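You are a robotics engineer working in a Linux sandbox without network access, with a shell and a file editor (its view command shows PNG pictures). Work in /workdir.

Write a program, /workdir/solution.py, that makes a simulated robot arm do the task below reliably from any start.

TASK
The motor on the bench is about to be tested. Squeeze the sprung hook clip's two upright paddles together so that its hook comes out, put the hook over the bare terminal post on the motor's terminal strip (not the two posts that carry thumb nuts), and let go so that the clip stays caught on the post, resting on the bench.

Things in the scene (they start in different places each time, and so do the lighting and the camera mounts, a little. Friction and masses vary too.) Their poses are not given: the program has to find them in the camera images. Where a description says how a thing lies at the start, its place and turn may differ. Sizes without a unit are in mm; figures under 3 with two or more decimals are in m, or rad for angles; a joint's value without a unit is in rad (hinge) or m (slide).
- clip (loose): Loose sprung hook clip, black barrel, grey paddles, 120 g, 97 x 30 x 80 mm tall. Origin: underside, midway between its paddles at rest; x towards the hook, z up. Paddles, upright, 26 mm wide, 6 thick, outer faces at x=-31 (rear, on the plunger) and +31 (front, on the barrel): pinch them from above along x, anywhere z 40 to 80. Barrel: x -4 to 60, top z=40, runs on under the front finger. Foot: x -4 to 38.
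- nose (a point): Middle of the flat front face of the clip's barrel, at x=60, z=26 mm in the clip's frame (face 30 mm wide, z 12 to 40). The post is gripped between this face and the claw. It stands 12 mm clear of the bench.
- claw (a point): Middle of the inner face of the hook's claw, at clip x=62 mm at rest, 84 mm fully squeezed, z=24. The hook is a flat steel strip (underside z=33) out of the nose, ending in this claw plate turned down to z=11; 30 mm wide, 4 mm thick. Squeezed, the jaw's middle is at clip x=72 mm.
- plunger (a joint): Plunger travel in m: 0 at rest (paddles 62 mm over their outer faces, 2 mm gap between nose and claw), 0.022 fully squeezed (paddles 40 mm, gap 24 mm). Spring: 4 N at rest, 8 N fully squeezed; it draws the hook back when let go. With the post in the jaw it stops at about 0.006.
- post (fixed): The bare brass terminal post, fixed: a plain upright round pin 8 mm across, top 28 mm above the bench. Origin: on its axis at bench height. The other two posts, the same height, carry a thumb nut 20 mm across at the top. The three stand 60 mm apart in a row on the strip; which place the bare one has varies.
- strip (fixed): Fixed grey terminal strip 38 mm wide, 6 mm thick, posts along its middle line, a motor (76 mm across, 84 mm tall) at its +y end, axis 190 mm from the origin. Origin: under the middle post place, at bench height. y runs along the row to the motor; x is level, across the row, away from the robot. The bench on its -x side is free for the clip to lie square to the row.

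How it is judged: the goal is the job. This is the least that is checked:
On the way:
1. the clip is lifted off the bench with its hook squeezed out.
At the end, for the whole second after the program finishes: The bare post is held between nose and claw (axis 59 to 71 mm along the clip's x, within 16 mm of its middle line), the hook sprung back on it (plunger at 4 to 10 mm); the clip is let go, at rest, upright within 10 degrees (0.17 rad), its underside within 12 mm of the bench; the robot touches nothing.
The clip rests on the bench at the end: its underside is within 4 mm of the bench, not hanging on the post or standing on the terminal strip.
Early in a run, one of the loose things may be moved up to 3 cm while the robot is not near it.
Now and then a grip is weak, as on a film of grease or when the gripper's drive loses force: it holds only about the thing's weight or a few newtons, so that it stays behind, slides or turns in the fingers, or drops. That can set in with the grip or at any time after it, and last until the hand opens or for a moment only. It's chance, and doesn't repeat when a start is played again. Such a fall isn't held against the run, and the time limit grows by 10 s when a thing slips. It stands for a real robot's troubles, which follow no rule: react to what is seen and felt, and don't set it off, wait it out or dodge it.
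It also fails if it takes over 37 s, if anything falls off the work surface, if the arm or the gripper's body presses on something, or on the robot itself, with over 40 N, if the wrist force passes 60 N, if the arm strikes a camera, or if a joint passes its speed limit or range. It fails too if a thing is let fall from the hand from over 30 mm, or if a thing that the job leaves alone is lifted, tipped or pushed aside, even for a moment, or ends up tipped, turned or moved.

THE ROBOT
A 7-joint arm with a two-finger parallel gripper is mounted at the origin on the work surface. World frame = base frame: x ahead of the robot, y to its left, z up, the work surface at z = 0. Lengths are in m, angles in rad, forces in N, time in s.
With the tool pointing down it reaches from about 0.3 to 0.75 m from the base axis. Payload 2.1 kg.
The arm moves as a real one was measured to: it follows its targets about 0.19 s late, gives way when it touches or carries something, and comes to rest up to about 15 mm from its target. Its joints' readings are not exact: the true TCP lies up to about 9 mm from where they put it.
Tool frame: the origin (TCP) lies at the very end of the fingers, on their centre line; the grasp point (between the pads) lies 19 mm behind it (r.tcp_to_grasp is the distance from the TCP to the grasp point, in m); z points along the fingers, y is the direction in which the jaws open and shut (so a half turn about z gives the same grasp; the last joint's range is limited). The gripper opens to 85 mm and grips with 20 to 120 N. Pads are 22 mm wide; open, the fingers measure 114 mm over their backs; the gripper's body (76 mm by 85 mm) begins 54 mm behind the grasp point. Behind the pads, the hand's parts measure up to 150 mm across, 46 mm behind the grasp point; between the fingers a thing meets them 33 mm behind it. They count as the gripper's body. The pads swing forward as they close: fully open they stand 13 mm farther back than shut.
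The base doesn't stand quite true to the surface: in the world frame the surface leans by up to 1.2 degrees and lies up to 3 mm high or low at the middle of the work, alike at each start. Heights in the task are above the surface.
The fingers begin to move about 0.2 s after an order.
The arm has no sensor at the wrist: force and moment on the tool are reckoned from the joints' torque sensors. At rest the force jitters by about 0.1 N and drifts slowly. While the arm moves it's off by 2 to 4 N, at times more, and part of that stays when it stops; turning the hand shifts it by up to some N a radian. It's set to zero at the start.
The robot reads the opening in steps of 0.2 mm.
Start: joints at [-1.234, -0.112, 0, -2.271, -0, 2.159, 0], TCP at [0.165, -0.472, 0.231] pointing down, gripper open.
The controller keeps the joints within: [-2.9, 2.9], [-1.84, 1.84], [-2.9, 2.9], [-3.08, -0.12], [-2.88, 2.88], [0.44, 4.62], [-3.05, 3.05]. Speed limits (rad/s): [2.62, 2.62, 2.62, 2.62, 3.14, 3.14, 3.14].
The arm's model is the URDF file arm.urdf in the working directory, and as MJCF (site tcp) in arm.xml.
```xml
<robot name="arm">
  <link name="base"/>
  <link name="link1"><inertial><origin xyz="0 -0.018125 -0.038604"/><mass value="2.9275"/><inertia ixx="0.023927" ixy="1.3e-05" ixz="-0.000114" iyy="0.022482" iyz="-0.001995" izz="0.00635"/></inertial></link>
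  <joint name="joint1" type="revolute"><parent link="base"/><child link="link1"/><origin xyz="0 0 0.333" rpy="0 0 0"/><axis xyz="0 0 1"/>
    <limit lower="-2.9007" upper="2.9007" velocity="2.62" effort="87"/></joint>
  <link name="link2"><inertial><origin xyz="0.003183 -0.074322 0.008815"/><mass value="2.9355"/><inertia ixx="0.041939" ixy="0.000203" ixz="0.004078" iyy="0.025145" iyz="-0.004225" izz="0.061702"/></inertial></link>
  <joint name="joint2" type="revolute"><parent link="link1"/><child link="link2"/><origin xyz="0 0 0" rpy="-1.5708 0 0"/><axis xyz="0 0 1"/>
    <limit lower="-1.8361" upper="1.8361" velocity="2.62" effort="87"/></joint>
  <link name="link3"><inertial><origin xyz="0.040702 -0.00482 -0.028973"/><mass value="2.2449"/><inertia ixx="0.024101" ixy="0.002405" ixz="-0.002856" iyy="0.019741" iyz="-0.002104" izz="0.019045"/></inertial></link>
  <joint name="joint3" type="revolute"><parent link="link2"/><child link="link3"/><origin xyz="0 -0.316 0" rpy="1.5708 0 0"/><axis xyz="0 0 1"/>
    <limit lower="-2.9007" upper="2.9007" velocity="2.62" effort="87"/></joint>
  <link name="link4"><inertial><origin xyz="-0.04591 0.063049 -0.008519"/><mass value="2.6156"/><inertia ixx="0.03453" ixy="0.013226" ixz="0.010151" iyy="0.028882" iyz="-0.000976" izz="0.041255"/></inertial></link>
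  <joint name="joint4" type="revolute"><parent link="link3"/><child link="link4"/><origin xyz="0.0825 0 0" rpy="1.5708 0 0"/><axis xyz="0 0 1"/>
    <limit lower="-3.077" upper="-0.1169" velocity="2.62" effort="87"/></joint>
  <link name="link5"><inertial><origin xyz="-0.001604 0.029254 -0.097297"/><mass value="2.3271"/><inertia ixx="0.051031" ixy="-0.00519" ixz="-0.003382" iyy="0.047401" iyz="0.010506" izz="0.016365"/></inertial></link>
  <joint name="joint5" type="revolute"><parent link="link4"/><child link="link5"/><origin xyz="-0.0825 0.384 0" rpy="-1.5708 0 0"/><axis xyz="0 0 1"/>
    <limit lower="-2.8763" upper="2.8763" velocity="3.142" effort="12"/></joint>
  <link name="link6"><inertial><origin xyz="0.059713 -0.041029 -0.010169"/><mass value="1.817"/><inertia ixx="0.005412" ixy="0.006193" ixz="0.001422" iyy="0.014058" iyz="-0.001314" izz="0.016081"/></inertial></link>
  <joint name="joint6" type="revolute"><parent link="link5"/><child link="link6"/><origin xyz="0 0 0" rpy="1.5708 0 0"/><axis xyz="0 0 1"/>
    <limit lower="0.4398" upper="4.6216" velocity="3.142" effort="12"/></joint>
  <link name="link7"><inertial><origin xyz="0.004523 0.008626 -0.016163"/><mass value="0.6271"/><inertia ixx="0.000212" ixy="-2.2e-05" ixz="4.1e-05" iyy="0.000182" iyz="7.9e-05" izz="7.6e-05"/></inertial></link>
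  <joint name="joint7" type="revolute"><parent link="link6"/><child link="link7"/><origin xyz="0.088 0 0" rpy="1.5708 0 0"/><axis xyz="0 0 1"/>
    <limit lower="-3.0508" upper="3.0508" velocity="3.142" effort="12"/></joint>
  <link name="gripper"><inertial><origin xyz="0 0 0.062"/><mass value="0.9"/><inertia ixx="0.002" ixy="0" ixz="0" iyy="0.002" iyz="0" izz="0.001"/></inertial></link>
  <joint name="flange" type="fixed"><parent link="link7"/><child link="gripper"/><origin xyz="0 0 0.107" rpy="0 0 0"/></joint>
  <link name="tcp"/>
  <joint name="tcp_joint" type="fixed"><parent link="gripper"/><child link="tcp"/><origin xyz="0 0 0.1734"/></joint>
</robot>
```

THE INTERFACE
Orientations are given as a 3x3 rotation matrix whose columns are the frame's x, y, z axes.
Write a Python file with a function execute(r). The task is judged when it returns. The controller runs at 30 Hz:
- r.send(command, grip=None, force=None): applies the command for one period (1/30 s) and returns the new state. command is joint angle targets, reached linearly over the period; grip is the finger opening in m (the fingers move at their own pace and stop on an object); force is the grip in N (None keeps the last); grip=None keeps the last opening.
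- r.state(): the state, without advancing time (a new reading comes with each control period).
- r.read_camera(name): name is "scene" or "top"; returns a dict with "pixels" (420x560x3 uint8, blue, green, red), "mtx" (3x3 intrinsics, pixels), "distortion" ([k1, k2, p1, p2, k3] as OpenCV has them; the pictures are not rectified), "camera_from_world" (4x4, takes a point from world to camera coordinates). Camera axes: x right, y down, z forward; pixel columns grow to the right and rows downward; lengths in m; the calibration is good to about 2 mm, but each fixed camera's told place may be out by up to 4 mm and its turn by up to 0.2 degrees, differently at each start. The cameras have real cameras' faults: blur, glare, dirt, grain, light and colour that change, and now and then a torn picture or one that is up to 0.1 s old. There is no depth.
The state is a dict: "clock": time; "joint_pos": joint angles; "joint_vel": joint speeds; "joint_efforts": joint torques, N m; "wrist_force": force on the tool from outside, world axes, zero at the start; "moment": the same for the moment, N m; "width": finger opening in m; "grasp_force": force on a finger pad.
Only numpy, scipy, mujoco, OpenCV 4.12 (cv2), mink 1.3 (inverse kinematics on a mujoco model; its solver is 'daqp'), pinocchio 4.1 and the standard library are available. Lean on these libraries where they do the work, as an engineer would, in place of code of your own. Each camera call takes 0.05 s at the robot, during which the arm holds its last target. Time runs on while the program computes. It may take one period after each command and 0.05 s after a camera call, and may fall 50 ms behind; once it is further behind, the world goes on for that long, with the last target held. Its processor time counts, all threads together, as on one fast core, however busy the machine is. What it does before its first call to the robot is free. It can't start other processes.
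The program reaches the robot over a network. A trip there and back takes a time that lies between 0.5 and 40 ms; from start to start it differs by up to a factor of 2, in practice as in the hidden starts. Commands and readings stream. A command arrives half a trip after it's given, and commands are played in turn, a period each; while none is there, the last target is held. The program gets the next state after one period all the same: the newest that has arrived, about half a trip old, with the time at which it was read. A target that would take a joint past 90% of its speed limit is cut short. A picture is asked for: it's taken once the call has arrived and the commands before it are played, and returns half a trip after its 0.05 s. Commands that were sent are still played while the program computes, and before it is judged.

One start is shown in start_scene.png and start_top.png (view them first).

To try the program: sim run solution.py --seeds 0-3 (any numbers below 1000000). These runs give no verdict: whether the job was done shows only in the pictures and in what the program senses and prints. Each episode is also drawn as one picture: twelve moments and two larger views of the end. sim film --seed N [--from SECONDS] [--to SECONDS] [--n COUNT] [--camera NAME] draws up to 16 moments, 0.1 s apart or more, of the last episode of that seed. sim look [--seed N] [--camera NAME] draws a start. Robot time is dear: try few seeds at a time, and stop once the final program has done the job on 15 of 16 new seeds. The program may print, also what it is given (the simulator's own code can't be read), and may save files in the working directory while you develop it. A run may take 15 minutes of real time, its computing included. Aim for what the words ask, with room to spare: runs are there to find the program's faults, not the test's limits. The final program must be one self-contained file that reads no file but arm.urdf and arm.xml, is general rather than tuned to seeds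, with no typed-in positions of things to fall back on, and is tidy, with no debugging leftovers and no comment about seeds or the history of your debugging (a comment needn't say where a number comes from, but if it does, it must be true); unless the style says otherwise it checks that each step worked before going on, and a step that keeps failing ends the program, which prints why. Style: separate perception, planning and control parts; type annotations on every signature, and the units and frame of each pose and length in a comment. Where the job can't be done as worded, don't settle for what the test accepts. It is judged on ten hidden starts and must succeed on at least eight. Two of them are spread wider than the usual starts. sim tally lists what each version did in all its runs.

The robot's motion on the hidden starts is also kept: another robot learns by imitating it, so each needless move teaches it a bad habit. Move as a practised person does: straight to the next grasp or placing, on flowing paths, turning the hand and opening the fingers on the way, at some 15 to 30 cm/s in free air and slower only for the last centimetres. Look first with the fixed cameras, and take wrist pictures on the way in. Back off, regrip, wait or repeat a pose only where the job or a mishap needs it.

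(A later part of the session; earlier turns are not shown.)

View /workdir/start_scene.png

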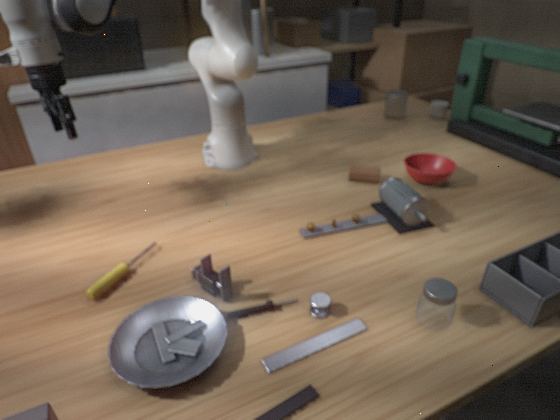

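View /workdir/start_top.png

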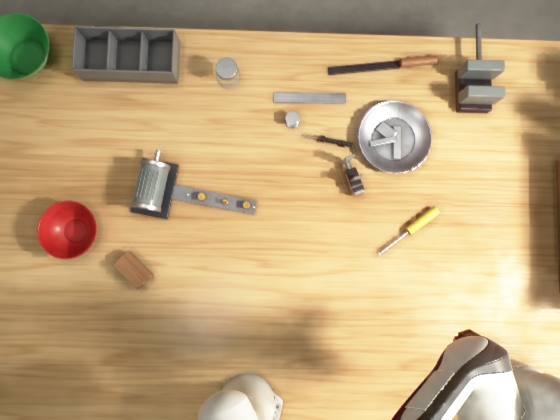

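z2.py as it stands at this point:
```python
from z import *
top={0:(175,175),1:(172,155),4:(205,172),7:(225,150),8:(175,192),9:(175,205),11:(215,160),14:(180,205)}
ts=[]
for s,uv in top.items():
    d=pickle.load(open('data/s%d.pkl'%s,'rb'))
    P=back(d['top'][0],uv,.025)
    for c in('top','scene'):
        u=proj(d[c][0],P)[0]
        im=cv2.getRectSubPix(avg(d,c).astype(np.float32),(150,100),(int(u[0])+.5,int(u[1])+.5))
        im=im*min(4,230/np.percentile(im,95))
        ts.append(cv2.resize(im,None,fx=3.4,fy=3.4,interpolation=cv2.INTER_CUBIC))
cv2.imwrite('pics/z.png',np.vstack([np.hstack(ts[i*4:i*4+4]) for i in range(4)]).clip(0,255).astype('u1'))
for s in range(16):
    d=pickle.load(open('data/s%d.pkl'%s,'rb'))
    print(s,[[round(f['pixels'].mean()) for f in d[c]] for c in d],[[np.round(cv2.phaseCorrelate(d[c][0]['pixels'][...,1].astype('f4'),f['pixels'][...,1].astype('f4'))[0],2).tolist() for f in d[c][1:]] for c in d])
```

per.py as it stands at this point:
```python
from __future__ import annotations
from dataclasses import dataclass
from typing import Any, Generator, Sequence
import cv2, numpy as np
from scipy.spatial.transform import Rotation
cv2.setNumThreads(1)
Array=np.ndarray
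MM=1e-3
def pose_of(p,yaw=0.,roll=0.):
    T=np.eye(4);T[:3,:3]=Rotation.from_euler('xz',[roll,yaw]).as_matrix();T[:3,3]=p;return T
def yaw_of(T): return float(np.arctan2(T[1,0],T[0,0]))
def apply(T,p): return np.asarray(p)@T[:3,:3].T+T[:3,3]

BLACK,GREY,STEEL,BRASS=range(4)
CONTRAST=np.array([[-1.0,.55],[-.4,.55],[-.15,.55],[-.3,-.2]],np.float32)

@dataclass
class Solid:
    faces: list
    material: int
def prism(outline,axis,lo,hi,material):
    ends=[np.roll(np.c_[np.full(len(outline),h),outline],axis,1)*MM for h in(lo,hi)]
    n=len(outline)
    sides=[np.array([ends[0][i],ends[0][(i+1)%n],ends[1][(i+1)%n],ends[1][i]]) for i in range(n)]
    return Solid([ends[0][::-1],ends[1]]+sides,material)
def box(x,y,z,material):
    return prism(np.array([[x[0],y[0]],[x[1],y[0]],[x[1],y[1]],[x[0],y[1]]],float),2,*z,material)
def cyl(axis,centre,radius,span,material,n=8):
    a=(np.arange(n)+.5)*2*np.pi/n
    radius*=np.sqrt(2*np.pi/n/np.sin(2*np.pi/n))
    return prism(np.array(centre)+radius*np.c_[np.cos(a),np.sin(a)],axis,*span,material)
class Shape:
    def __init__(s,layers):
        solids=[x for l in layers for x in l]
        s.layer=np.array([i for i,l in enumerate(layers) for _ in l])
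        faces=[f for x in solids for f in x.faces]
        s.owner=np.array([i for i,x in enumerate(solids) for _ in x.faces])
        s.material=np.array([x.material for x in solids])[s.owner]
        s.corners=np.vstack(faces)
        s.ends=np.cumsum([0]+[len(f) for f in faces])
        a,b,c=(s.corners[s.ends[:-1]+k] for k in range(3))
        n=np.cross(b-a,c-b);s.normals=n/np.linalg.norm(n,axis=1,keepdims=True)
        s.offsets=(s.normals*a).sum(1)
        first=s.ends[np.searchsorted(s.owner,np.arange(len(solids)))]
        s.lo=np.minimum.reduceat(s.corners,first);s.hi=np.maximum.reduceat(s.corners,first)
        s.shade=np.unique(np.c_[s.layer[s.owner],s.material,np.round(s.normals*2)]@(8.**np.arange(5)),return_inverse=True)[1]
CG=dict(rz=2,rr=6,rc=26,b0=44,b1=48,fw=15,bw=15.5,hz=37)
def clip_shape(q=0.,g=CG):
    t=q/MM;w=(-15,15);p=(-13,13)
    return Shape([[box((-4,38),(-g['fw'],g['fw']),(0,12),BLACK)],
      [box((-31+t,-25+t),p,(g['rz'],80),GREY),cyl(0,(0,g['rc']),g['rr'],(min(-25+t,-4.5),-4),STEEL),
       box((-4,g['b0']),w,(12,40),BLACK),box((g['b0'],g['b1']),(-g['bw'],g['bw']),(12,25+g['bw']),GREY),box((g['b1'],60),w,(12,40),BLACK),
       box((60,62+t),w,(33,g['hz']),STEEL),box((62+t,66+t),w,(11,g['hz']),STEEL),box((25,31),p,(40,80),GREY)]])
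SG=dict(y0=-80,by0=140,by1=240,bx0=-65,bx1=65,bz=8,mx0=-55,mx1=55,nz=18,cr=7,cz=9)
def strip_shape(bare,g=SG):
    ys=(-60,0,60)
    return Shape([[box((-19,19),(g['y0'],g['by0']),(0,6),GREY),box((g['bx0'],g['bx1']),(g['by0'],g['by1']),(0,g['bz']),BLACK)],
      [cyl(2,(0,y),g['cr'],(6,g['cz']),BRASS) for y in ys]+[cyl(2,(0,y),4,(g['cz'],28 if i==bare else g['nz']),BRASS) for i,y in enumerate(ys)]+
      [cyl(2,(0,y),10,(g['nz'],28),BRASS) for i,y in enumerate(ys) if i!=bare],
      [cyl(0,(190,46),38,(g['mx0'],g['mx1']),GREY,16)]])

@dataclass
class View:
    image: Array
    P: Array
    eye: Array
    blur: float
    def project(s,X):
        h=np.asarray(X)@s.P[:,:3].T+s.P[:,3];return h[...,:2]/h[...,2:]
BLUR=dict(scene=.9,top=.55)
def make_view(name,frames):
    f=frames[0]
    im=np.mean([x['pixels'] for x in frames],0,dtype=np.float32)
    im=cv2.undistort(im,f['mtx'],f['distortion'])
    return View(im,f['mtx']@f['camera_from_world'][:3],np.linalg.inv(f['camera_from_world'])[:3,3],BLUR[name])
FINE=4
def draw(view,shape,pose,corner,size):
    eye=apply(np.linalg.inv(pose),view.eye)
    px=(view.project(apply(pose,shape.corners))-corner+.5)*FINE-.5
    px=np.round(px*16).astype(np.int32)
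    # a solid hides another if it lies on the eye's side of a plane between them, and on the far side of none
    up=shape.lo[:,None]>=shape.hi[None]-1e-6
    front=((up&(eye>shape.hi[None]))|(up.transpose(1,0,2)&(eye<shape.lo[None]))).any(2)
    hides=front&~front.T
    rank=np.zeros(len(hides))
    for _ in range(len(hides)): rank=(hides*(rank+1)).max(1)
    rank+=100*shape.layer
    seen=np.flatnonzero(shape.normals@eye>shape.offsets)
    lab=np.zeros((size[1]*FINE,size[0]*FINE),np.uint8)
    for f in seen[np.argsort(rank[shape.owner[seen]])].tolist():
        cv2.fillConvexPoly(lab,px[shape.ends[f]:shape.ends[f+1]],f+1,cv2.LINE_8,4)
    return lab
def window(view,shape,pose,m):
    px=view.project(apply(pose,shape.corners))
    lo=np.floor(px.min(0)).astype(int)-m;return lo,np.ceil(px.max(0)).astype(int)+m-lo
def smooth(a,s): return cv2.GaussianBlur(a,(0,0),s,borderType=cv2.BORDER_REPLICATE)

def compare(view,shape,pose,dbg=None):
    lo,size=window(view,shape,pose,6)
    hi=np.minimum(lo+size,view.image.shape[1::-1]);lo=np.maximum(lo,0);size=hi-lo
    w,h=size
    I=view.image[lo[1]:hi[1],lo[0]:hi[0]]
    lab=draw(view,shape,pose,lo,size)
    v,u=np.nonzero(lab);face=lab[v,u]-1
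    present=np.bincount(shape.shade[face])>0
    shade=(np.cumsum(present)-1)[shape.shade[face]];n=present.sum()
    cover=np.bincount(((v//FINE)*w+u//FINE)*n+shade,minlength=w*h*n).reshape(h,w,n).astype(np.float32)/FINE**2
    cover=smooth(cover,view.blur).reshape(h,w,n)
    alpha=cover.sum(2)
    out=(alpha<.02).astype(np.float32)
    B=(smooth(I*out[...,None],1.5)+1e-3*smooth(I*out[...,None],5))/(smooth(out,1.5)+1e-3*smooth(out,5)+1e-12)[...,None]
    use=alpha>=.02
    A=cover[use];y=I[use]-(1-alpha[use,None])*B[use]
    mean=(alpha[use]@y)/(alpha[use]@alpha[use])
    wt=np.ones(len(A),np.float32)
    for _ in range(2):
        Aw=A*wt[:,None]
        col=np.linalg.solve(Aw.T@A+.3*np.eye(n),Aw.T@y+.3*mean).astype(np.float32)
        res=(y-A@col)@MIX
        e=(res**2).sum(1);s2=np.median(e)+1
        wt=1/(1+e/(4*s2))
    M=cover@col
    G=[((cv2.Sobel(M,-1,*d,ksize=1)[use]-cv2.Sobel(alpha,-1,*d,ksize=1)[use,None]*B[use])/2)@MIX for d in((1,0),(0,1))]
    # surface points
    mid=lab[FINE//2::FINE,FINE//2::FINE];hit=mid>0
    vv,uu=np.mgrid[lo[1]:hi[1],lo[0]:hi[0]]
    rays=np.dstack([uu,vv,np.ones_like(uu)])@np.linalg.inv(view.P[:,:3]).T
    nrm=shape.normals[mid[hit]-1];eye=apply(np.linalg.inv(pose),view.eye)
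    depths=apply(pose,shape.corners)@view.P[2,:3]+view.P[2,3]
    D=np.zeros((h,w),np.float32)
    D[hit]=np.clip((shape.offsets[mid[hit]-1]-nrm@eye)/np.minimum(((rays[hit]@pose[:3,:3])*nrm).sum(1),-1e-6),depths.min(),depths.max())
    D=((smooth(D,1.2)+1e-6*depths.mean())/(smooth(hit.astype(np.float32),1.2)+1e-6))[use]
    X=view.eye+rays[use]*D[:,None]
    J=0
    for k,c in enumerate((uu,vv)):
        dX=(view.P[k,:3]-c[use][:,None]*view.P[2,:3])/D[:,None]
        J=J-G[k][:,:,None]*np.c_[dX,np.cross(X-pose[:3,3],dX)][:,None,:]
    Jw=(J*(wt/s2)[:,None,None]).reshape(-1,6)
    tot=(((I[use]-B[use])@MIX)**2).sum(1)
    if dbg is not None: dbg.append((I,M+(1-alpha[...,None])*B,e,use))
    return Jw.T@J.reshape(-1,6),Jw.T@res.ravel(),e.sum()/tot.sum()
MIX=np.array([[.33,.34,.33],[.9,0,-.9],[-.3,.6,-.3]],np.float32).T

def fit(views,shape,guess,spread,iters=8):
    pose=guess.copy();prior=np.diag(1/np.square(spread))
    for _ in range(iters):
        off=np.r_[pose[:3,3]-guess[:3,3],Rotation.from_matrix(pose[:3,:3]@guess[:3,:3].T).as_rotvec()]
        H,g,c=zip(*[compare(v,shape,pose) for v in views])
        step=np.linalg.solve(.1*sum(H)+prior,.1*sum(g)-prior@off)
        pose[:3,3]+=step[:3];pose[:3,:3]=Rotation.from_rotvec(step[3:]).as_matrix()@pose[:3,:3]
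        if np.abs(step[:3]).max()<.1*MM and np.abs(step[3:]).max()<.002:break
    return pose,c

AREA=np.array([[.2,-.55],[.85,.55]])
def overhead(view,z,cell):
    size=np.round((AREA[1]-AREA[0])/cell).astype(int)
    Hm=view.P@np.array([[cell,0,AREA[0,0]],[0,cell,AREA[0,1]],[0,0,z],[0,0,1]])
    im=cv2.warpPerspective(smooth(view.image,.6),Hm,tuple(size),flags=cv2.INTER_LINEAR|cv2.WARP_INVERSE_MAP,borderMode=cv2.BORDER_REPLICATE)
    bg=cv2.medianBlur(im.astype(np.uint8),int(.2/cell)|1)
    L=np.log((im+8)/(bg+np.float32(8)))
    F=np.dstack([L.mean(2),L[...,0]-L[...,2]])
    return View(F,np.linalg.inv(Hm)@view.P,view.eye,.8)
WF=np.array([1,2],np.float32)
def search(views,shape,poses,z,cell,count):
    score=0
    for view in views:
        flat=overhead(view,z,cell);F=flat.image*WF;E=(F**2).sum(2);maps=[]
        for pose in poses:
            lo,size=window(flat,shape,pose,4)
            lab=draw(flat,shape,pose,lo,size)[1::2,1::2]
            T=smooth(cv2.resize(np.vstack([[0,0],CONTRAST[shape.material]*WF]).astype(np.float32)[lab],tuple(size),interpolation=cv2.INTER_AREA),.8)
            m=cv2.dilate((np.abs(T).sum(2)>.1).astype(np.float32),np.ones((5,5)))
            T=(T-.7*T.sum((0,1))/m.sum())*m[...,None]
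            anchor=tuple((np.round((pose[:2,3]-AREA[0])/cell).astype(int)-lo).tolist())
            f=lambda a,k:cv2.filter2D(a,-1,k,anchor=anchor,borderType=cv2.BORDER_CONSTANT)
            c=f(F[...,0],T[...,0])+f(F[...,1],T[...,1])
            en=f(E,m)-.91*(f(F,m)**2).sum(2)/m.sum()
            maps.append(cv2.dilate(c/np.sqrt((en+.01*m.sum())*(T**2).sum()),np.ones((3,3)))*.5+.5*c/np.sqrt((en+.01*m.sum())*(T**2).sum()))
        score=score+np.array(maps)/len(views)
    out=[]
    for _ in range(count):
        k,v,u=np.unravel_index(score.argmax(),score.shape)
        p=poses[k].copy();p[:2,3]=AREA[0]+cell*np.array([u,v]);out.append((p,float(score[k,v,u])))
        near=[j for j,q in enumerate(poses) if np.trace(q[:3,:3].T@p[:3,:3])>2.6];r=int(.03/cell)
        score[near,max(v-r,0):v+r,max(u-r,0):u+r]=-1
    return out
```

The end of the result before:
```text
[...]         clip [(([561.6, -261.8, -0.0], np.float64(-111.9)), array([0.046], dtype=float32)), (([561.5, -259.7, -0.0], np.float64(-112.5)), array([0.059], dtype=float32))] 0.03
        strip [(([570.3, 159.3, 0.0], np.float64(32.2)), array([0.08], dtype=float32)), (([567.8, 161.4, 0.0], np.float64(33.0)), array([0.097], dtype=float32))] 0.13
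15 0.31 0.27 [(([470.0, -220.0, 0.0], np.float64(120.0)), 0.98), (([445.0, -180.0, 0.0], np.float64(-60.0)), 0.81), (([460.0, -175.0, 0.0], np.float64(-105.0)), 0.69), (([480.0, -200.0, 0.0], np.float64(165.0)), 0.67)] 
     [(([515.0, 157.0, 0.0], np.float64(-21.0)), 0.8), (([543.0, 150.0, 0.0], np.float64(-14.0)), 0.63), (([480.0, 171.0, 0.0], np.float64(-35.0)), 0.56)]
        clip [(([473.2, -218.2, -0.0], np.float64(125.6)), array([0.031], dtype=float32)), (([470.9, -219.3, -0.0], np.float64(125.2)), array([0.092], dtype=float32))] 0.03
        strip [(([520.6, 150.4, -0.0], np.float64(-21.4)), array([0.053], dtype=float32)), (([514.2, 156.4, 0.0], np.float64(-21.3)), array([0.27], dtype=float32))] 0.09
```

```bash
cd /workdir; ls . data; cat > t2.py <<'E'
from per import *
import per,pickle,time
R=pickle.load(open('data/R.pkl','rb'))
VV={s:[make_view(c,pickle.load(open('data/s%d.pkl'%s,'rb'))[c]) for c in('scene','top')] for s in range(16)}
SP=[.02,.02,1e-5,1e-5,1e-5,.3]
R[3]['clip']=[fit([v],clip_shape(),pose_of([.592,-.195,0],np.radians(132)),SP,15)[0] for v in VV[3]]
bare={}
for s in VV:
    c=np.array([[compare(v,strip_shape(b),p)[2] for v,p in zip(VV[s],R[s]['strip'])] for b in range(3)])
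    bare[s]=int(np.log(c).sum(1).argmin());print(s,bare[s],(c/c.min(0)).T.round(2).tolist())
def cost(nm,g,upd=False):
    t=0
    for s in VV:
        sh=clip_shape(0,g) if nm=='clip' else strip_shape(bare[s],g)
        for i,v in enumerate(VV[s]):
            if upd: R[s][nm][i],c=fit([v],sh,R[s][nm][i],SP,8)
            t+=np.log(compare(v,sh,R[s][nm][i])[2])
    return t/32
for nm,g in(('clip',dict(CG)),('strip',dict(SG))):
  for st in(4,2,1,1):
    best=cost(nm,g,True)
    for k in g:
        for sg in(1,-1):
            for _ in range(5):
                h=dict(g);h[k]+=sg*st*(.5 if nm=='clip' or k in('cr','cz') else 1);c=cost(nm,h)
                if c<best-1e-3: best,g=c,h
                else:break
    print(nm,np.exp(best),g,flush=True)
  if nm=='clip':
    for i in(0,1):
      b0=VV[0][i].blur
      for b in(.4,.5,.6,.7,.8,.9,1,1.15):
        for s in VV:VV[s][i].blur=b
        print(i,b,round(float(np.exp(cost(nm,g))),4),end='; ')
      for s in VV:VV[s][i].blur=b0
      print()
pickle.dump((R,bare),open('data/R2.pkl','wb'))
E
time OMP_NUM_THREADS=1 python3 t2.py
```

```text
.:
arm.urdf
arm.xml
cap.py
data
log.txt
per.py
pics
start_scene.png
start_top.png
t1.py
z.py
z2.py

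data:
R.pkl
s0.pkl
s1.pkl
s10.pkl
s11.pkl
s12.pkl
s13.pkl
s14.pkl
s15.pkl
s2.pkl
s3.pkl
s4.pkl
s5.pkl
s6.pkl
s7.pkl
s8.pkl
s9.pkl
0 2 [[1.059999942779541, 1.059999942779541, 1.0], [1.1100000143051147, 1.1200000047683716, 1.0]]
1 0 [[1.0, 1.1699999570846558, 1.1399999856948853], [1.0, 1.149999976158142, 1.1699999570846558]]
2 2 [[1.100000023841858, 1.1100000143051147, 1.0], [1.100000023841858, 1.1200000047683716, 1.0]]
3 0 [[1.0, 1.059999942779541, 1.059999942779541], [1.0, 1.1100000143051147, 1.1100000143051147]]
4 1 [[1.090000033378601, 1.0, 1.100000023841858], [1.1200000047683716, 1.0, 1.1100000143051147]]
5 1 [[1.0399999618530273, 1.0, 1.0399999618530273], [1.1100000143051147, 1.0, 1.1100000143051147]]
6 1 [[1.1399999856948853, 1.0, 1.1699999570846558], [1.100000023841858, 1.0, 1.1100000143051147]]
7 1 [[1.149999976158142, 1.0, 1.149999976158142], [1.1699999570846558, 1.0, 1.149999976158142]]
8 2 [[1.090000033378601, 1.0700000524520874, 1.0], [1.0800000429153442, 1.0800000429153442, 1.0]]
9 1 [[1.2300000190734863, 1.0, 1.2000000476837158], [1.1399999856948853, 1.0, 1.1699999570846558]]
10 2 [[1.090000033378601, 1.1100000143051147, 1.0], [1.2100000381469727, 1.2100000381469727, 1.0]]
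11 2 [[1.0700000524520874, 1.0800000429153442, 1.0], [1.090000033378601, 1.090000033378601, 1.0]]
12 1 [[1.0499999523162842, 1.0, 1.0399999618530273], [1.1399999856948853, 1.0, 1.1399999856948853]]
13 2 [[1.0499999523162842, 1.0499999523162842, 1.0], [1.1799999475479126, 1.1699999570846558, 1.0]]
14 0 [[1.0, 1.190000057220459, 1.190000057220459], [1.0, 1.1799999475479126, 1.1699999570846558]]
15 2 [[1.0299999713897705, 1.0499999523162842, 1.0], [1.059999942779541, 1.059999942779541, 1.0]]
clip 0.050856184 {'rz': 4.0, 'rr': 6, 'rc': 28.0, 'b0': 44, 'b1': 48, 'fw': 19.0, 'bw': 15.5, 'hz': 37}
clip 0.04873449 {'rz': 4.0, 'rr': 6, 'rc': 29.0, 'b0': 44, 'b1': 47.0, 'fw': 19.0, 'bw': 16.5, 'hz': 37}
clip 0.048316848 {'rz': 4.5, 'rr': 6, 'rc': 29.0, 'b0': 44, 'b1': 47.0, 'fw': 19.0, 'bw': 16.5, 'hz': 37}
clip 0.04819788 {'rz': 4.5, 'rr': 6, 'rc': 29.5, 'b0': 44, 'b1': 47.0, 'fw': 19.0, 'bw': 16.5, 'hz': 37}
0 0.4 0.0655; 0 0.5 0.0599; 0 0.6 0.0555; 0 0.7 0.0524; 0 0.8 0.0501; 0 0.9 0.0482; 0 1 0.0469; 0 1.15 0.0461; 
1 0.4 0.0544; 1 0.5 0.05; 1 0.6 0.0469; 1 0.7 0.0451; 1 0.8 0.0442; 1 0.9 0.0436; 1 1 0.0439; 1 1.15 0.0442; 
strip 0.07512597 {'y0': -84, 'by0': 140, 'by1': 236, 'bx0': -57, 'bx1': 65, 'bz': 8, 'mx0': -55, 'mx1': 59, 'nz': 10, 'cr': 7, 'cz': 9}
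strip 0.06974642 {'y0': -84, 'by0': 140, 'by1': 236, 'bx0': -57, 'bx1': 69, 'bz': 8, 'mx0': -53, 'mx1': 61, 'nz': 10, 'cr': 7, 'cz': 9}
strip 0.06896536 {'y0': -84, 'by0': 140, 'by1': 236, 'bx0': -56, 'bx1': 70, 'bz': 8, 'mx0': -53, 'mx1': 61, 'nz': 10, 'cr': 7, 'cz': 9}
strip 0.067891605 {'y0': -84, 'by0': 140, 'by1': 236, 'bx0': -56, 'bx1': 73, 'bz': 8, 'mx0': -53, 'mx1': 61, 'nz': 10, 'cr': 7, 'cz': 9}
/workdir/per.py:42: RuntimeWarning: invalid value encountered in divide
  n=np.cross(b-a,c-b);s.normals=n/np.linalg.norm(n,axis=1,keepdims=True)

real	0m31.330s
user	0m29.928s
sys	0m1.365s
```

```bash
cd /workdir; sed -i "s/^CG=.*/CG=dict(rz=3,rr=6,rc=28,b0=44,b1=47,fw=15.5,bw=16,hz=37)/; s/^SG=.*/SG=dict(y0=-84,by0=140,by1=236,bx0=-56,bx1=72,bz=8,mx0=-53,mx1=61,nz=14,cr=7,cz=9)/; s/^BLUR=.*/BLUR=dict(scene=1.05,top=.75)/" per.py
cat > t3.py <<'E'
from per import *
import pickle
R,bare=pickle.load(open('data/R2.pkl','rb'))
SP=[.02,.02,1e-5,1e-5,1e-5,.3]
def tile(dbg,W,H,k):
    I,M,e,use=dbg;E=np.zeros(use.shape);E[use]=np.sqrt(e)*5
    o=[]
    for a in(I,M,np.dstack([E]*3)):
        c=np.zeros((H,W,3));a=a[:H,:W];c[:a.shape[0],:a.shape[1]]=a;o.append(cv2.resize(c,None,fx=k,fy=k,interpolation=cv2.INTER_CUBIC))
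    return np.hstack(o).clip(0,255).astype('u1')
if __name__=='__main__':
  rows=[]
  Z=[]
  for s in range(16):
    V=[make_view(c,pickle.load(open('data/s%d.pkl'%s,'rb'))[c]) for c in('scene','top')]
    for nm,sh in(('clip',clip_shape()),('strip',strip_shape(bare[s]))):
        d=[];ps=[]
        for v,p in zip(V,R[s][nm]):
            p=fit([v],sh,p,SP)[0];compare(v,sh,p,d);ps.append(p)
        if nm=='clip' and s in(4,7,10):rows.append(np.hstack([tile(x,64,56,5) for x in d]))
        if nm=='strip' and s in(4,1):rows.append(np.hstack([tile(x,160,100,2) for x in d]))
        A=np.zeros((3,3));b=np.zeros(3);N=[]
        for v,p in zip(V,ps):
            r=p[:3,3]-v.eye;r/=np.linalg.norm(r);n=np.eye(3)-np.outer(r,r);A+=n;b+=n@p[:3,3];N.append(r)
        X=np.linalg.solve(A,b);c=np.cross(*N);c/=np.linalg.norm(c)
        print(s,nm,(X*1e3).round(1),'gap',round(1e3*c@(ps[0]-ps[1])[:3,3],1),'dyaw',round(np.degrees(yaw_of(ps[0])-yaw_of(ps[1])),1));Z.append(X)
  Z=np.array(Z);A=np.c_[Z[:,0]-.55,Z[:,1],np.ones(32)];c=np.linalg.lstsq(A,Z[:,2])[0];print(c,np.std(Z[:,2]-A@c))
  cv2.imwrite('pics/z.png',np.vstack(rows))
E
python3 t3.py
```

View /workdir/pics/z.png

```text
0 clip [ 433.7 -145.5    1. ] gap 0.1 dyaw 0.3
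0 strip [578.5 152.5  -1.9] gap -0.6 dyaw -0.6
1 clip [ 575.8 -173.6   -9.9] gap 1.6 dyaw -0.2
1 strip [678.7 147.3 -12.6] gap 0.0 dyaw -0.5
2 clip [ 608.6 -180.7    2.6] gap 1.2 dyaw 1.5
2 strip [575.5 106.9   0.6] gap 2.1 dyaw -0.8
3 clip [ 594.3 -194.6   -1.5] gap -2.0 dyaw 2.0
3 strip [581.8 118.2  -4.4] gap -2.6 dyaw -0.5
4 clip [ 5.502e+02 -9.790e+01 -5.000e-01] gap 0.6 dyaw 1.5
4 strip [600.5  72.9  -1.4] gap -1.5 dyaw -0.9
5 clip [ 518.8 -125.9   -3.1] gap 0.9 dyaw -0.5
5 strip [591.1 191.6  -5.2] gap 1.4 dyaw -0.5
6 clip [504.8 -98.9   2. ] gap 3.7 dyaw -1.6
6 strip [584.4 -54.5  -0.9] gap 1.5 dyaw -0.5
7 clip [ 503.5 -134.4   -1.4] gap -3.3 dyaw -3.9
7 strip [656.9  44.   -3.9] gap -1.2 dyaw -0.8
8 clip [594.5 -83.2 -10.3] gap -2.9 dyaw 0.3
8 strip [574.1 156.7 -10. ] gap -3.6 dyaw -0.1
9 clip [ 526.4 -168.2    1.5] gap 3.6 dyaw 1.6
9 strip [5.612e+02 1.811e+02 1.000e-01] gap 2.5 dyaw -0.5
10 clip [ 510.2 -257.1   -2.3] gap -0.3 dyaw -2.1
10 strip [584.3  97.2  -6.1] gap -3.5 dyaw -0.8
11 clip [ 493.9 -226.5   -4.1] gap 5.0 dyaw 1.8
11 strip [580.9  78.6  -8.1] gap 2.8 dyaw -0.5
12 clip [ 464.6 -300.4   -6.2] gap 3.0 dyaw -0.8
12 strip [687.3 196.7 -12.5] gap 3.0 dyaw -0.6
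13 clip [ 473.5 -150.3   -0.8] gap 6.7 dyaw -1.0
13 strip [564.3 148.9  -4.3] gap 6.3 dyaw -1.0
14 clip [ 561.4 -260.9   -1. ] gap 2.0 dyaw 0.7
14 strip [568.3 161.8  -2.3] gap 0.4 dyaw -0.2
15 clip [ 471.4 -218.5   -2. ] gap -1.8 dyaw -0.3
15 strip [513.9 156.7  -5. ] gap 1.3 dyaw -0.3
[-0.02814286 -0.00294257 -0.00339886] 0.0035595153367234526
```

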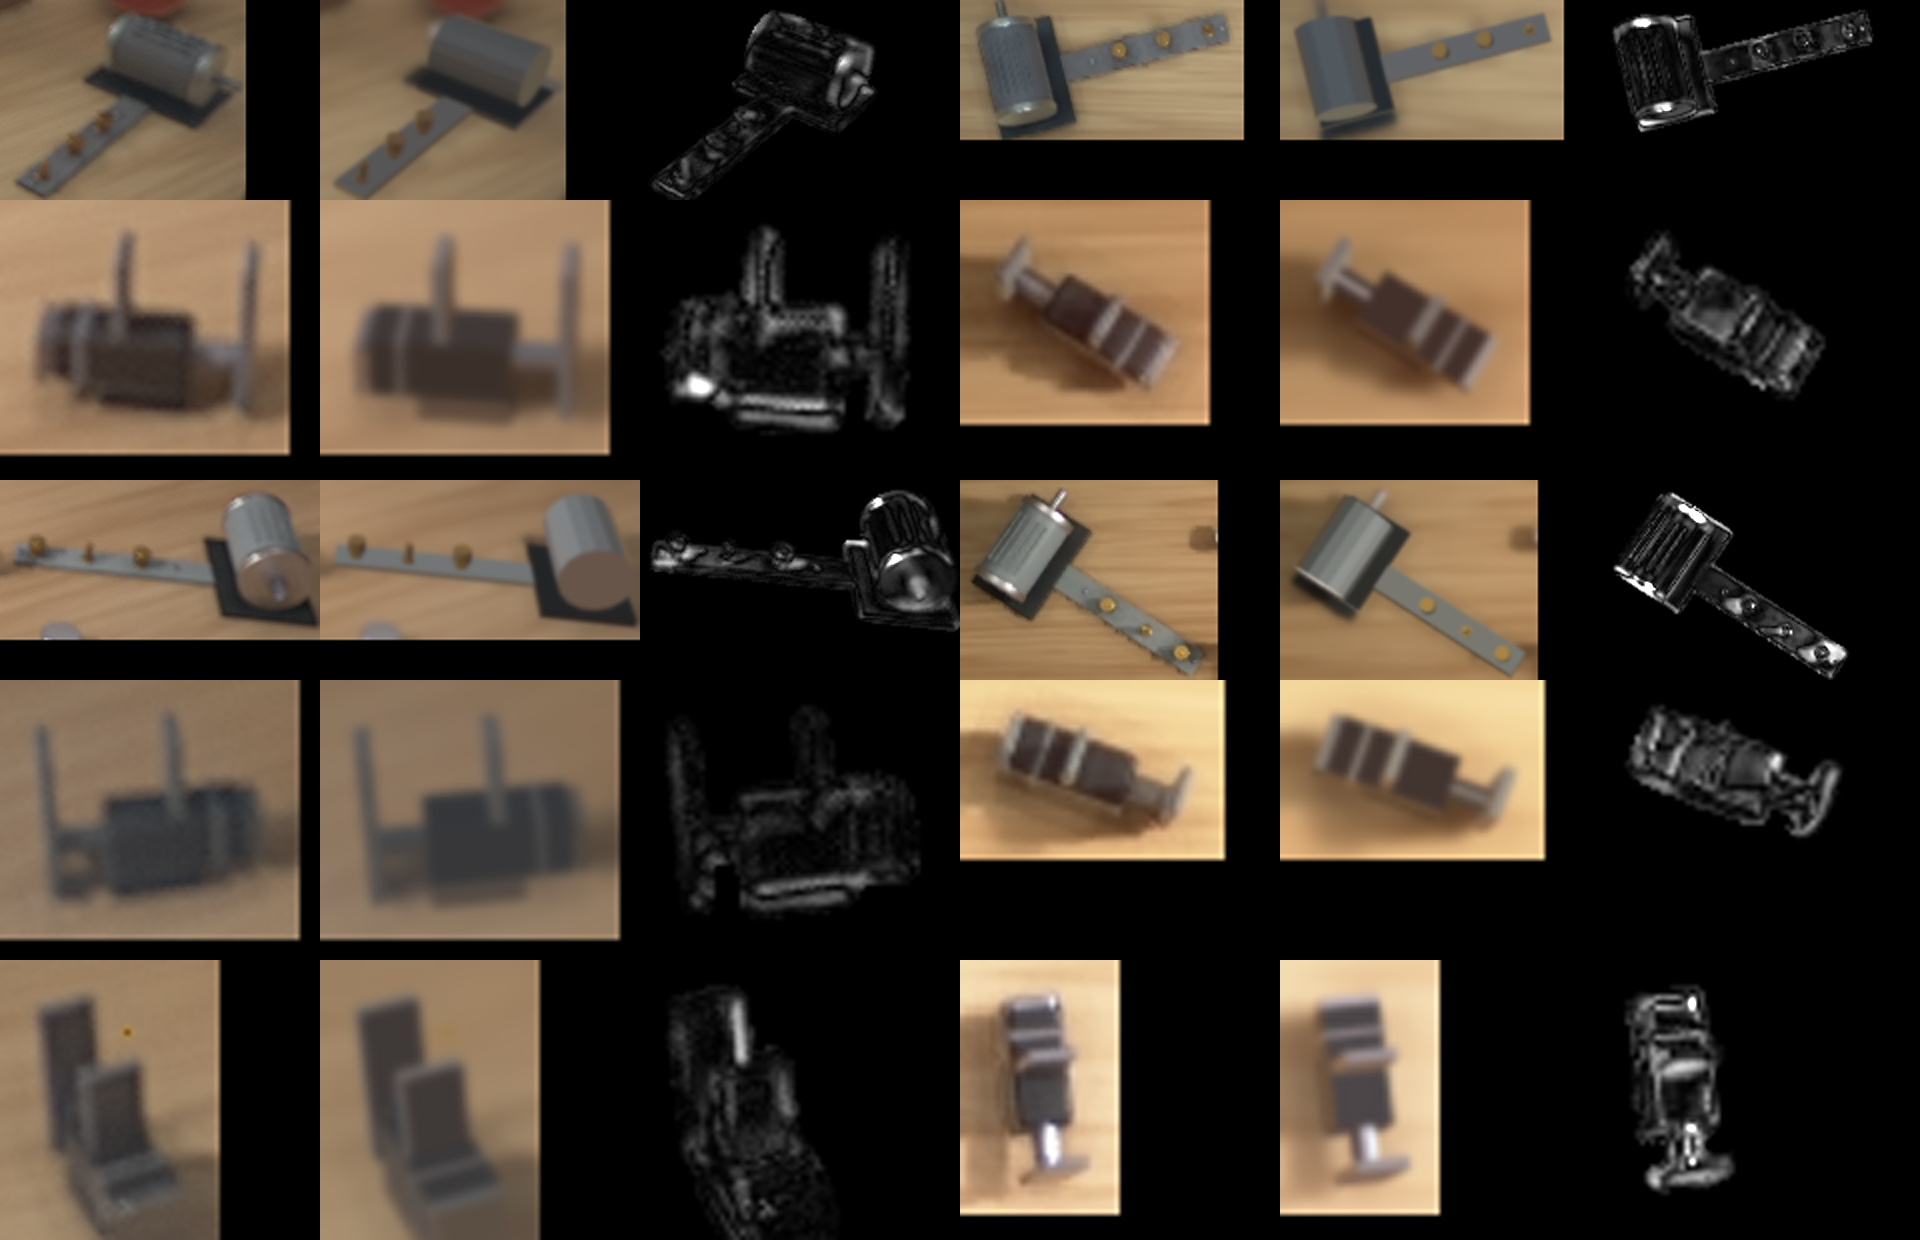

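```bash
cd /workdir; python3 - <<'E'
t=open('per.py').read()
t=t.replace("(0,12),BLACK)],\n      [box","(0,12),BLACK),box((-25+t,min(g['sx']+t,-4) if t<20 else -24.9+t),p,(0,g['sz']),GREY),\n      box")
t=t.replace("CG=dict(rz=3,","CG=dict(sx=-14,sz=3,rz=1,")
open('per.py','w').write(t)
E
sed -i 's/;print(s,bare\[s\].*//' t2.py; OMP_NUM_THREADS=1 python3 t2.py 2>&1 | grep -v Warn; python3 t3.py | tail -33
```

View /workdir/pics/z.png

```text
clip 0.04710544 {'sx': -24.0, 'sz': 1.0, 'rz': 3.0, 'rr': 6, 'rc': 28, 'b0': 44, 'b1': 47, 'fw': 13.5, 'bw': 16, 'hz': 37}
  n=np.cross(b-a,c-b);s.normals=n/np.linalg.norm(n,axis=1,keepdims=True)
clip 0.04620314 {'sx': -24.0, 'sz': 1.0, 'rz': 4.0, 'rr': 6, 'rc': 28, 'b0': 44, 'b1': 47, 'fw': 12.5, 'bw': 16, 'hz': 38.0}
clip 0.045271136 {'sx': -24.5, 'sz': 1.0, 'rz': 4.0, 'rr': 5.5, 'rc': 28, 'b0': 43.5, 'b1': 47, 'fw': 12.0, 'bw': 16, 'hz': 38.0}
clip 0.04527869 {'sx': -24.5, 'sz': 1.0, 'rz': 4.0, 'rr': 5.5, 'rc': 28, 'b0': 43.5, 'b1': 47, 'fw': 12.0, 'bw': 16, 'hz': 38.0}
0 0.4 0.0631; 0 0.5 0.0577; 0 0.6 0.0536; 0 0.7 0.0508; 0 0.8 0.0486; 0 0.9 0.0469; 0 1 0.0457; 0 1.15 0.0448; 
1 0.4 0.0554; 1 0.5 0.0508; 1 0.6 0.0476; 1 0.7 0.0459; 1 0.8 0.0448; 1 0.9 0.0443; 1 1 0.0442; 1 1.15 0.045; 
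strip 0.06422073 {'y0': -84, 'by0': 140, 'by1': 236, 'bx0': -56, 'bx1': 72, 'bz': 8, 'mx0': -53, 'mx1': 61, 'nz': 10, 'cr': 7, 'cz': 9}
strip 0.063507594 {'y0': -84, 'by0': 140, 'by1': 236, 'bx0': -56, 'bx1': 74, 'bz': 8, 'mx0': -53, 'mx1': 61, 'nz': 10, 'cr': 7, 'cz': 9}
strip 0.06303663 {'y0': -84, 'by0': 140, 'by1': 236, 'bx0': -56, 'bx1': 74, 'bz': 9, 'mx0': -53, 'mx1': 62, 'nz': 10, 'cr': 7, 'cz': 9}
strip 0.06315898 {'y0': -84, 'by0': 140, 'by1': 235, 'bx0': -56, 'bx1': 74, 'bz': 9, 'mx0': -53, 'mx1': 62, 'nz': 10, 'cr': 7, 'cz': 9}
0 clip [ 433.6 -145.4    1.2] gap 0.4 dyaw 0.3
0 strip [578.4 152.4  -1.5] gap -0.4 dyaw -0.4
1 clip [ 575.8 -173.7   -8.9] gap 2.4 dyaw 0.6
1 strip [678.6 147.3 -12.3] gap 0.1 dyaw -0.3
2 clip [ 608.3 -180.6    3.4] gap 0.9 dyaw 1.5
2 strip [575.5 106.8   0.9] gap 2.3 dyaw -0.6
3 clip [ 594.2 -194.4   -0.8] gap -1.9 dyaw 1.7
3 strip [581.8 118.1  -4.3] gap -2.2 dyaw -0.2
4 clip [ 5.502e+02 -9.750e+01  3.000e-01] gap 1.0 dyaw 2.3
4 strip [600.5  72.9  -1.2] gap -1.4 dyaw -0.6
5 clip [ 518.5 -126.1   -2.9] gap 0.9 dyaw -0.7
5 strip [591.  191.6  -5.1] gap 1.8 dyaw -0.3
6 clip [504.8 -98.9   2.4] gap 3.6 dyaw -1.2
6 strip [584.3 -54.6  -0.7] gap 1.6 dyaw -0.4
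7 clip [ 503.1 -134.3   -1. ] gap -3.2 dyaw -4.0
7 strip [656.9  44.   -3.7] gap -1.2 dyaw -0.8
8 clip [594.3 -83.   -8.7] gap -2.8 dyaw 1.6
8 strip [574.  156.6 -10. ] gap -3.4 dyaw -0.1
9 clip [ 526.3 -168.     1.9] gap 3.6 dyaw 1.7
9 strip [5.613e+02 1.809e+02 5.000e-01] gap 2.7 dyaw -0.2
10 clip [ 510.3 -257.2   -2.3] gap -0.1 dyaw -2.1
10 strip [584.3  97.1  -5.9] gap -3.4 dyaw -0.6
11 clip [ 493.6 -226.4   -3. ] gap 5.0 dyaw 1.6
11 strip [580.9  78.6  -7.9] gap 3.0 dyaw -0.4
12 clip [ 464.7 -299.8   -5.6] gap 2.3 dyaw 1.9
12 strip [687.3 196.7 -12.5] gap 2.9 dyaw -0.7
13 clip [ 4.735e+02 -1.502e+02 -3.000e-01] gap 6.8 dyaw -0.7
13 strip [564.4 149.   -4.1] gap 6.4 dyaw -0.8
14 clip [ 561.1 -260.8   -1.4] gap 2.1 dyaw -0.1
14 strip [568.4 161.7  -2.1] gap 0.6 dyaw 0.1
15 clip [ 471.4 -218.4   -1.6] gap -1.7 dyaw -0.6
15 strip [513.7 156.6  -4.8] gap 1.3 dyaw -0.1
[-0.027453   -0.00386435 -0.00307125] 0.0035066685065470787
```

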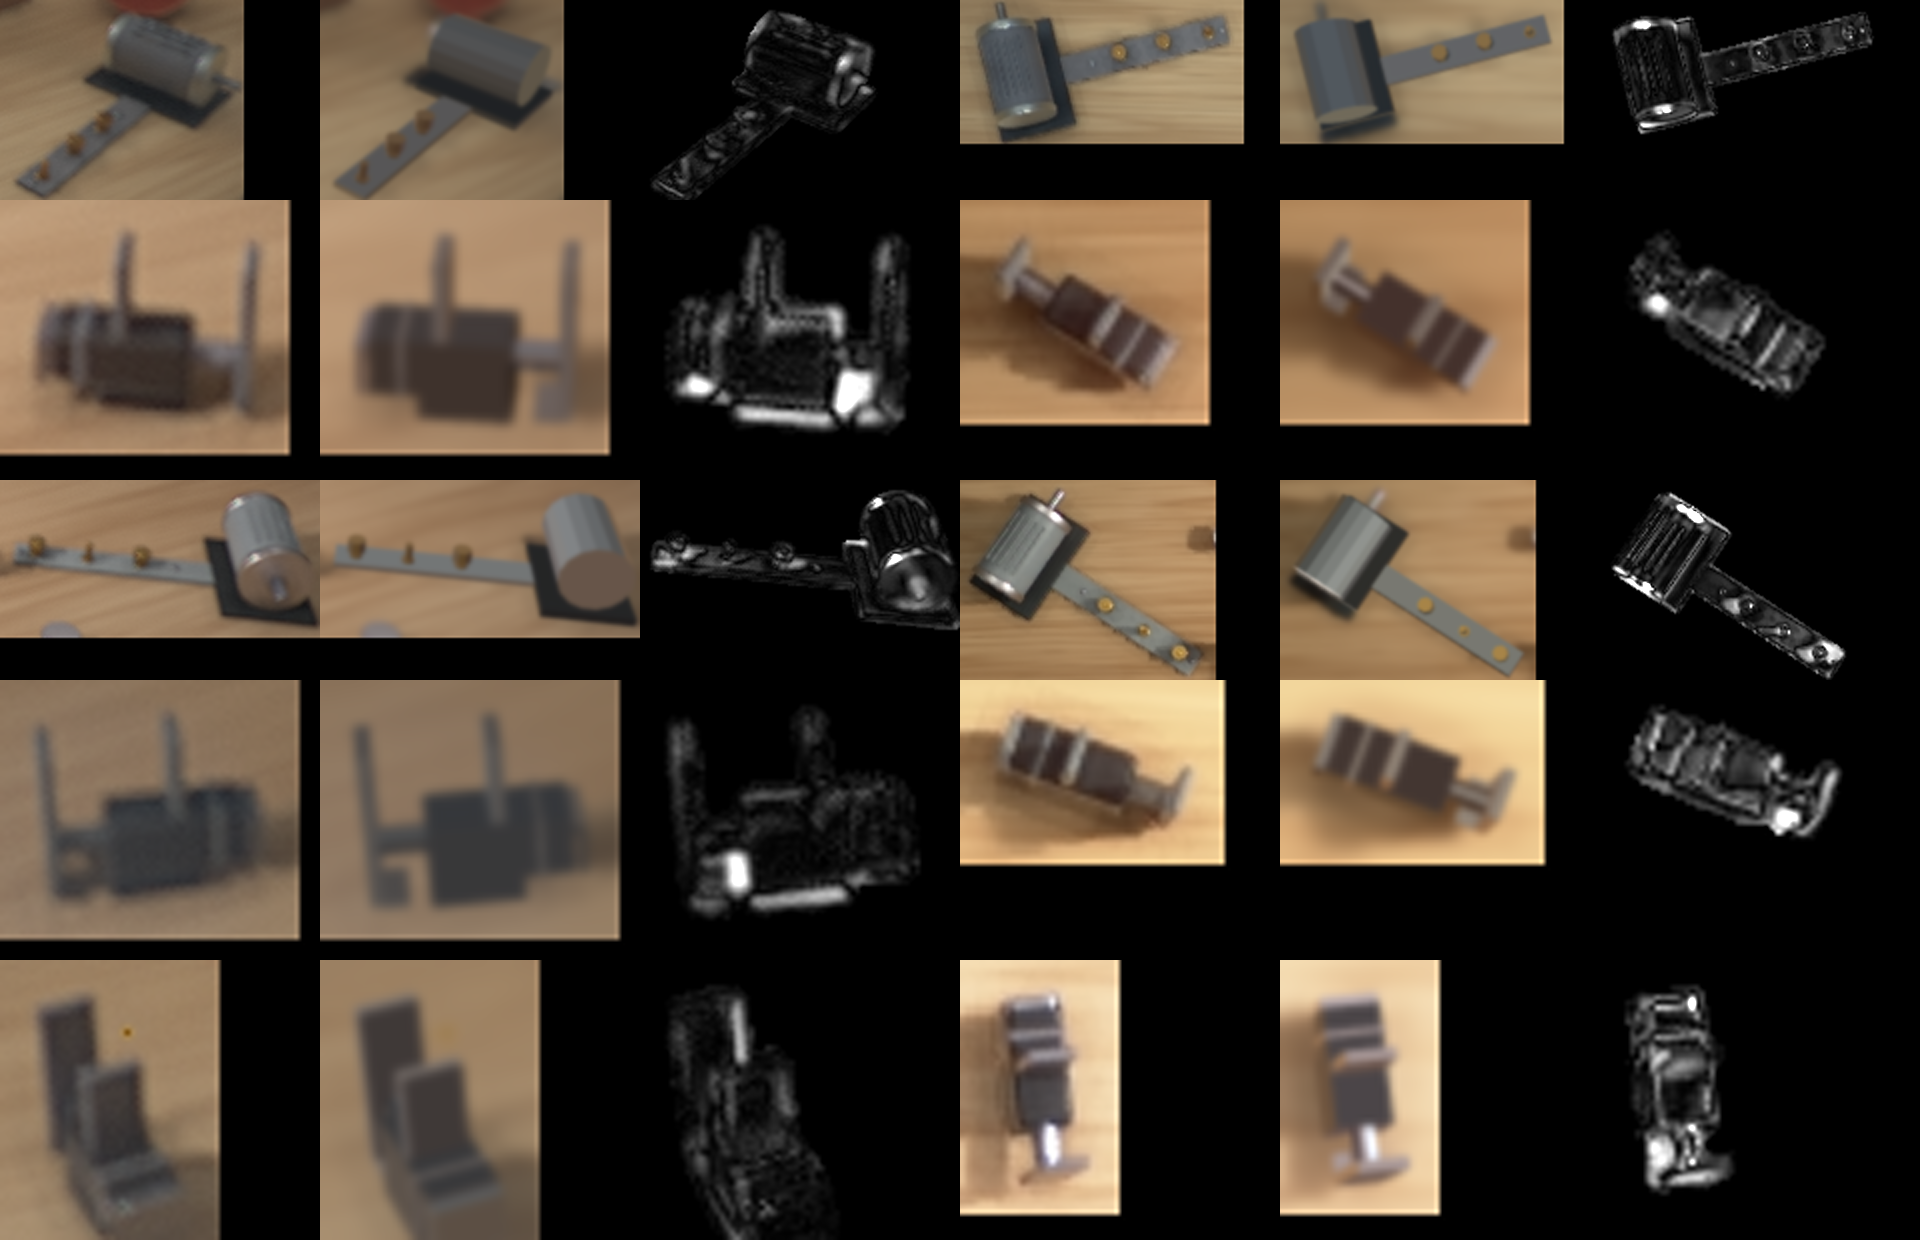

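```bash
cd /workdir; python3 - <<'E'
import re
t=open('per.py').read()
a=t.index("CG=dict(");b=t.index("SG=dict(")
t=t[:a]+'''CG=dict(rz=3,rr=6,rc=27,b0=44,b1=47,fw=13,ch=3,hz=37,hw=15)
def clip_shape(q=0.,g=CG):
    t=q/MM;w=(-g['hw'],g['hw']);p=(-13,13);c=max(g['ch'],.2)
    sec=np.array([[-15+c,12],[15-c,12],[15,12+c],[15,40-c],[15-c,40],[-15+c,40],[-15,40-c],[-15,12+c]],float)
    return Shape([[box((-4,38),(-g['fw'],g['fw']),(0,12),BLACK),
       box((-31+t,-25+t),p,(g['rz'],80),GREY),cyl(0,(0,g['rc']),g['rr'],(min(-25+t,-4.5),-4),STEEL),
       prism(sec,0,-4,g['b0'],BLACK),prism(sec,0,g['b0'],g['b1'],GREY),prism(sec,0,g['b1'],60,BLACK),
       box((60,62+t),w,(33,g['hz']),STEEL),box((62+t,66+t),w,(11,g['hz']),STEEL),box((25,31),p,(40,80),GREY)]])
'''+t[b:]
t=t.replace("    im=cv2.undistort(im","    im=255*(im/255)**GAMMA\n    im=cv2.undistort(im")
t=t.replace("MM=1e-3","MM=1e-3\nimport os\nGAMMA=float(os.environ.get('G',1))")
open('per.py','w').write(t)
E
sed -i "s/,('strip',dict(SG)))/,)/; s/for st in(4,2,1,1)/for st in(2,2,1)/" t2.py
for g in 1 2; do (G=$g OMP_NUM_THREADS=1 python3 t2.py 2>&1 | tail -3 > o$g.txt) & done; wait; cat o1.txt o2.txt;  G=1 python3 t3.py | grep -v strip | awk '{print $NF}' | xargs; G=2 python3 t3.py
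```

```text
clip 0.041028313 {'rz': 3, 'rr': 5.5, 'rc': 27.5, 'b0': 43.0, 'b1': 47, 'fw': 13, 'ch': 4.0, 'hz': 38.0, 'hw': 14.0}
0 0.4 0.0586; 0 0.5 0.0531; 0 0.6 0.0491; 0 0.7 0.0461; 0 0.8 0.044; 0 0.9 0.0426; 0 1 0.0414; 0 1.15 0.0407; 
1 0.4 0.0492; 1 0.5 0.0453; 1 0.6 0.0427; 1 0.7 0.0414; 1 0.8 0.0408; 1 0.9 0.0406; 1 1 0.0408; 1 1.15 0.0421; 
clip 0.029439911 {'rz': 3, 'rr': 6, 'rc': 27, 'b0': 43.5, 'b1': 47, 'fw': 15.0, 'ch': 3, 'hz': 36.5, 'hw': 14.0}
0 0.4 0.0441; 0 0.5 0.0392; 0 0.6 0.0355; 0 0.7 0.0329; 0 0.8 0.0312; 0 0.9 0.0303; 0 1 0.0296; 0 1.15 0.0294; 
1 0.4 0.0351; 1 0.5 0.0323; 1 0.6 0.0306; 1 0.7 0.0297; 1 0.8 0.0293; 1 0.9 0.0293; 1 1 0.0294; 1 1.15 0.0305; 
-0.5 -1.0 1.3 1.4 0.4 -0.9 -1.3 -2.7 -0.2 1.9 -1.6 0.6 -1.9 -0.1 -0.2 -0.2 0.003347596225255802
0 clip [ 433.5 -145.6    2.4] gap 0.5 dyaw -1.0
0 strip [578.5 152.3  -2.1] gap -0.5 dyaw -0.6
1 clip [ 576.  -173.8   -7.5] gap 2.5 dyaw -1.5
1 strip [678.9 146.9 -12.4] gap 0.4 dyaw -0.5
2 clip [ 608.3 -180.7    2.8] gap 0.8 dyaw 1.1
2 strip [575.4 106.3   0.7] gap 2.2 dyaw -1.0
3 clip [ 593.7 -194.6   -1.6] gap -2.8 dyaw 1.4
3 strip [581.8 117.8  -4.8] gap -1.9 dyaw -0.3
4 clip [550.8 -98.1   2. ] gap 0.6 dyaw -0.1
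4 strip [600.4  72.5  -1.2] gap -1.6 dyaw -1.0
5 clip [ 518.6 -126.4   -1.6] gap 1.2 dyaw -1.3
5 strip [591.1 191.3  -5.2] gap 1.7 dyaw -0.7
6 clip [504.9 -99.6   1.2] gap 3.8 dyaw -1.3
6 strip [584.6 -54.8  -1.1] gap 1.6 dyaw -0.6
7 clip [ 504.  -134.5    0.9] gap -2.8 dyaw -2.4
7 strip [656.9  43.7  -3.8] gap -1.3 dyaw -0.9
8 clip [594.9 -83.5  -7.3] gap -2.9 dyaw -0.5
8 strip [574.4 156.4  -9.8] gap -3.0 dyaw 0.1
9 clip [ 526.  -168.2    3. ] gap 3.9 dyaw 1.8
9 strip [ 5.614e+02  1.809e+02 -1.000e-01] gap 2.9 dyaw -0.3
10 clip [ 510.5 -257.7   -2.1] gap -0.8 dyaw -1.5
10 strip [584.2  97.   -6. ] gap -3.4 dyaw -0.8
11 clip [ 493.4 -226.8   -4.1] gap 4.1 dyaw 0.4
11 strip [580.6  78.4  -7.9] gap 2.7 dyaw -0.7
12 clip [ 464.  -300.3   -4.6] gap 3.5 dyaw -1.7
12 strip [687.4 195.7 -12.3] gap 1.8 dyaw -0.6
13 clip [ 473.8 -150.6    0.8] gap 6.3 dyaw 0.1
13 strip [564.5 148.8  -4.5] gap 6.4 dyaw -0.9
14 clip [ 560.9 -260.6    1.1] gap 2.3 dyaw -0.6
14 strip [568.4 161.5  -2.6] gap 0.6 dyaw 0.1
15 clip [ 471.4 -218.5   -0.6] gap -1.3 dyaw -0.7
15 strip [514.  156.6  -5.2] gap 0.6 dyaw -0.3
[-0.02783074 -0.00655534 -0.00287092] 0.003349707753822843
```

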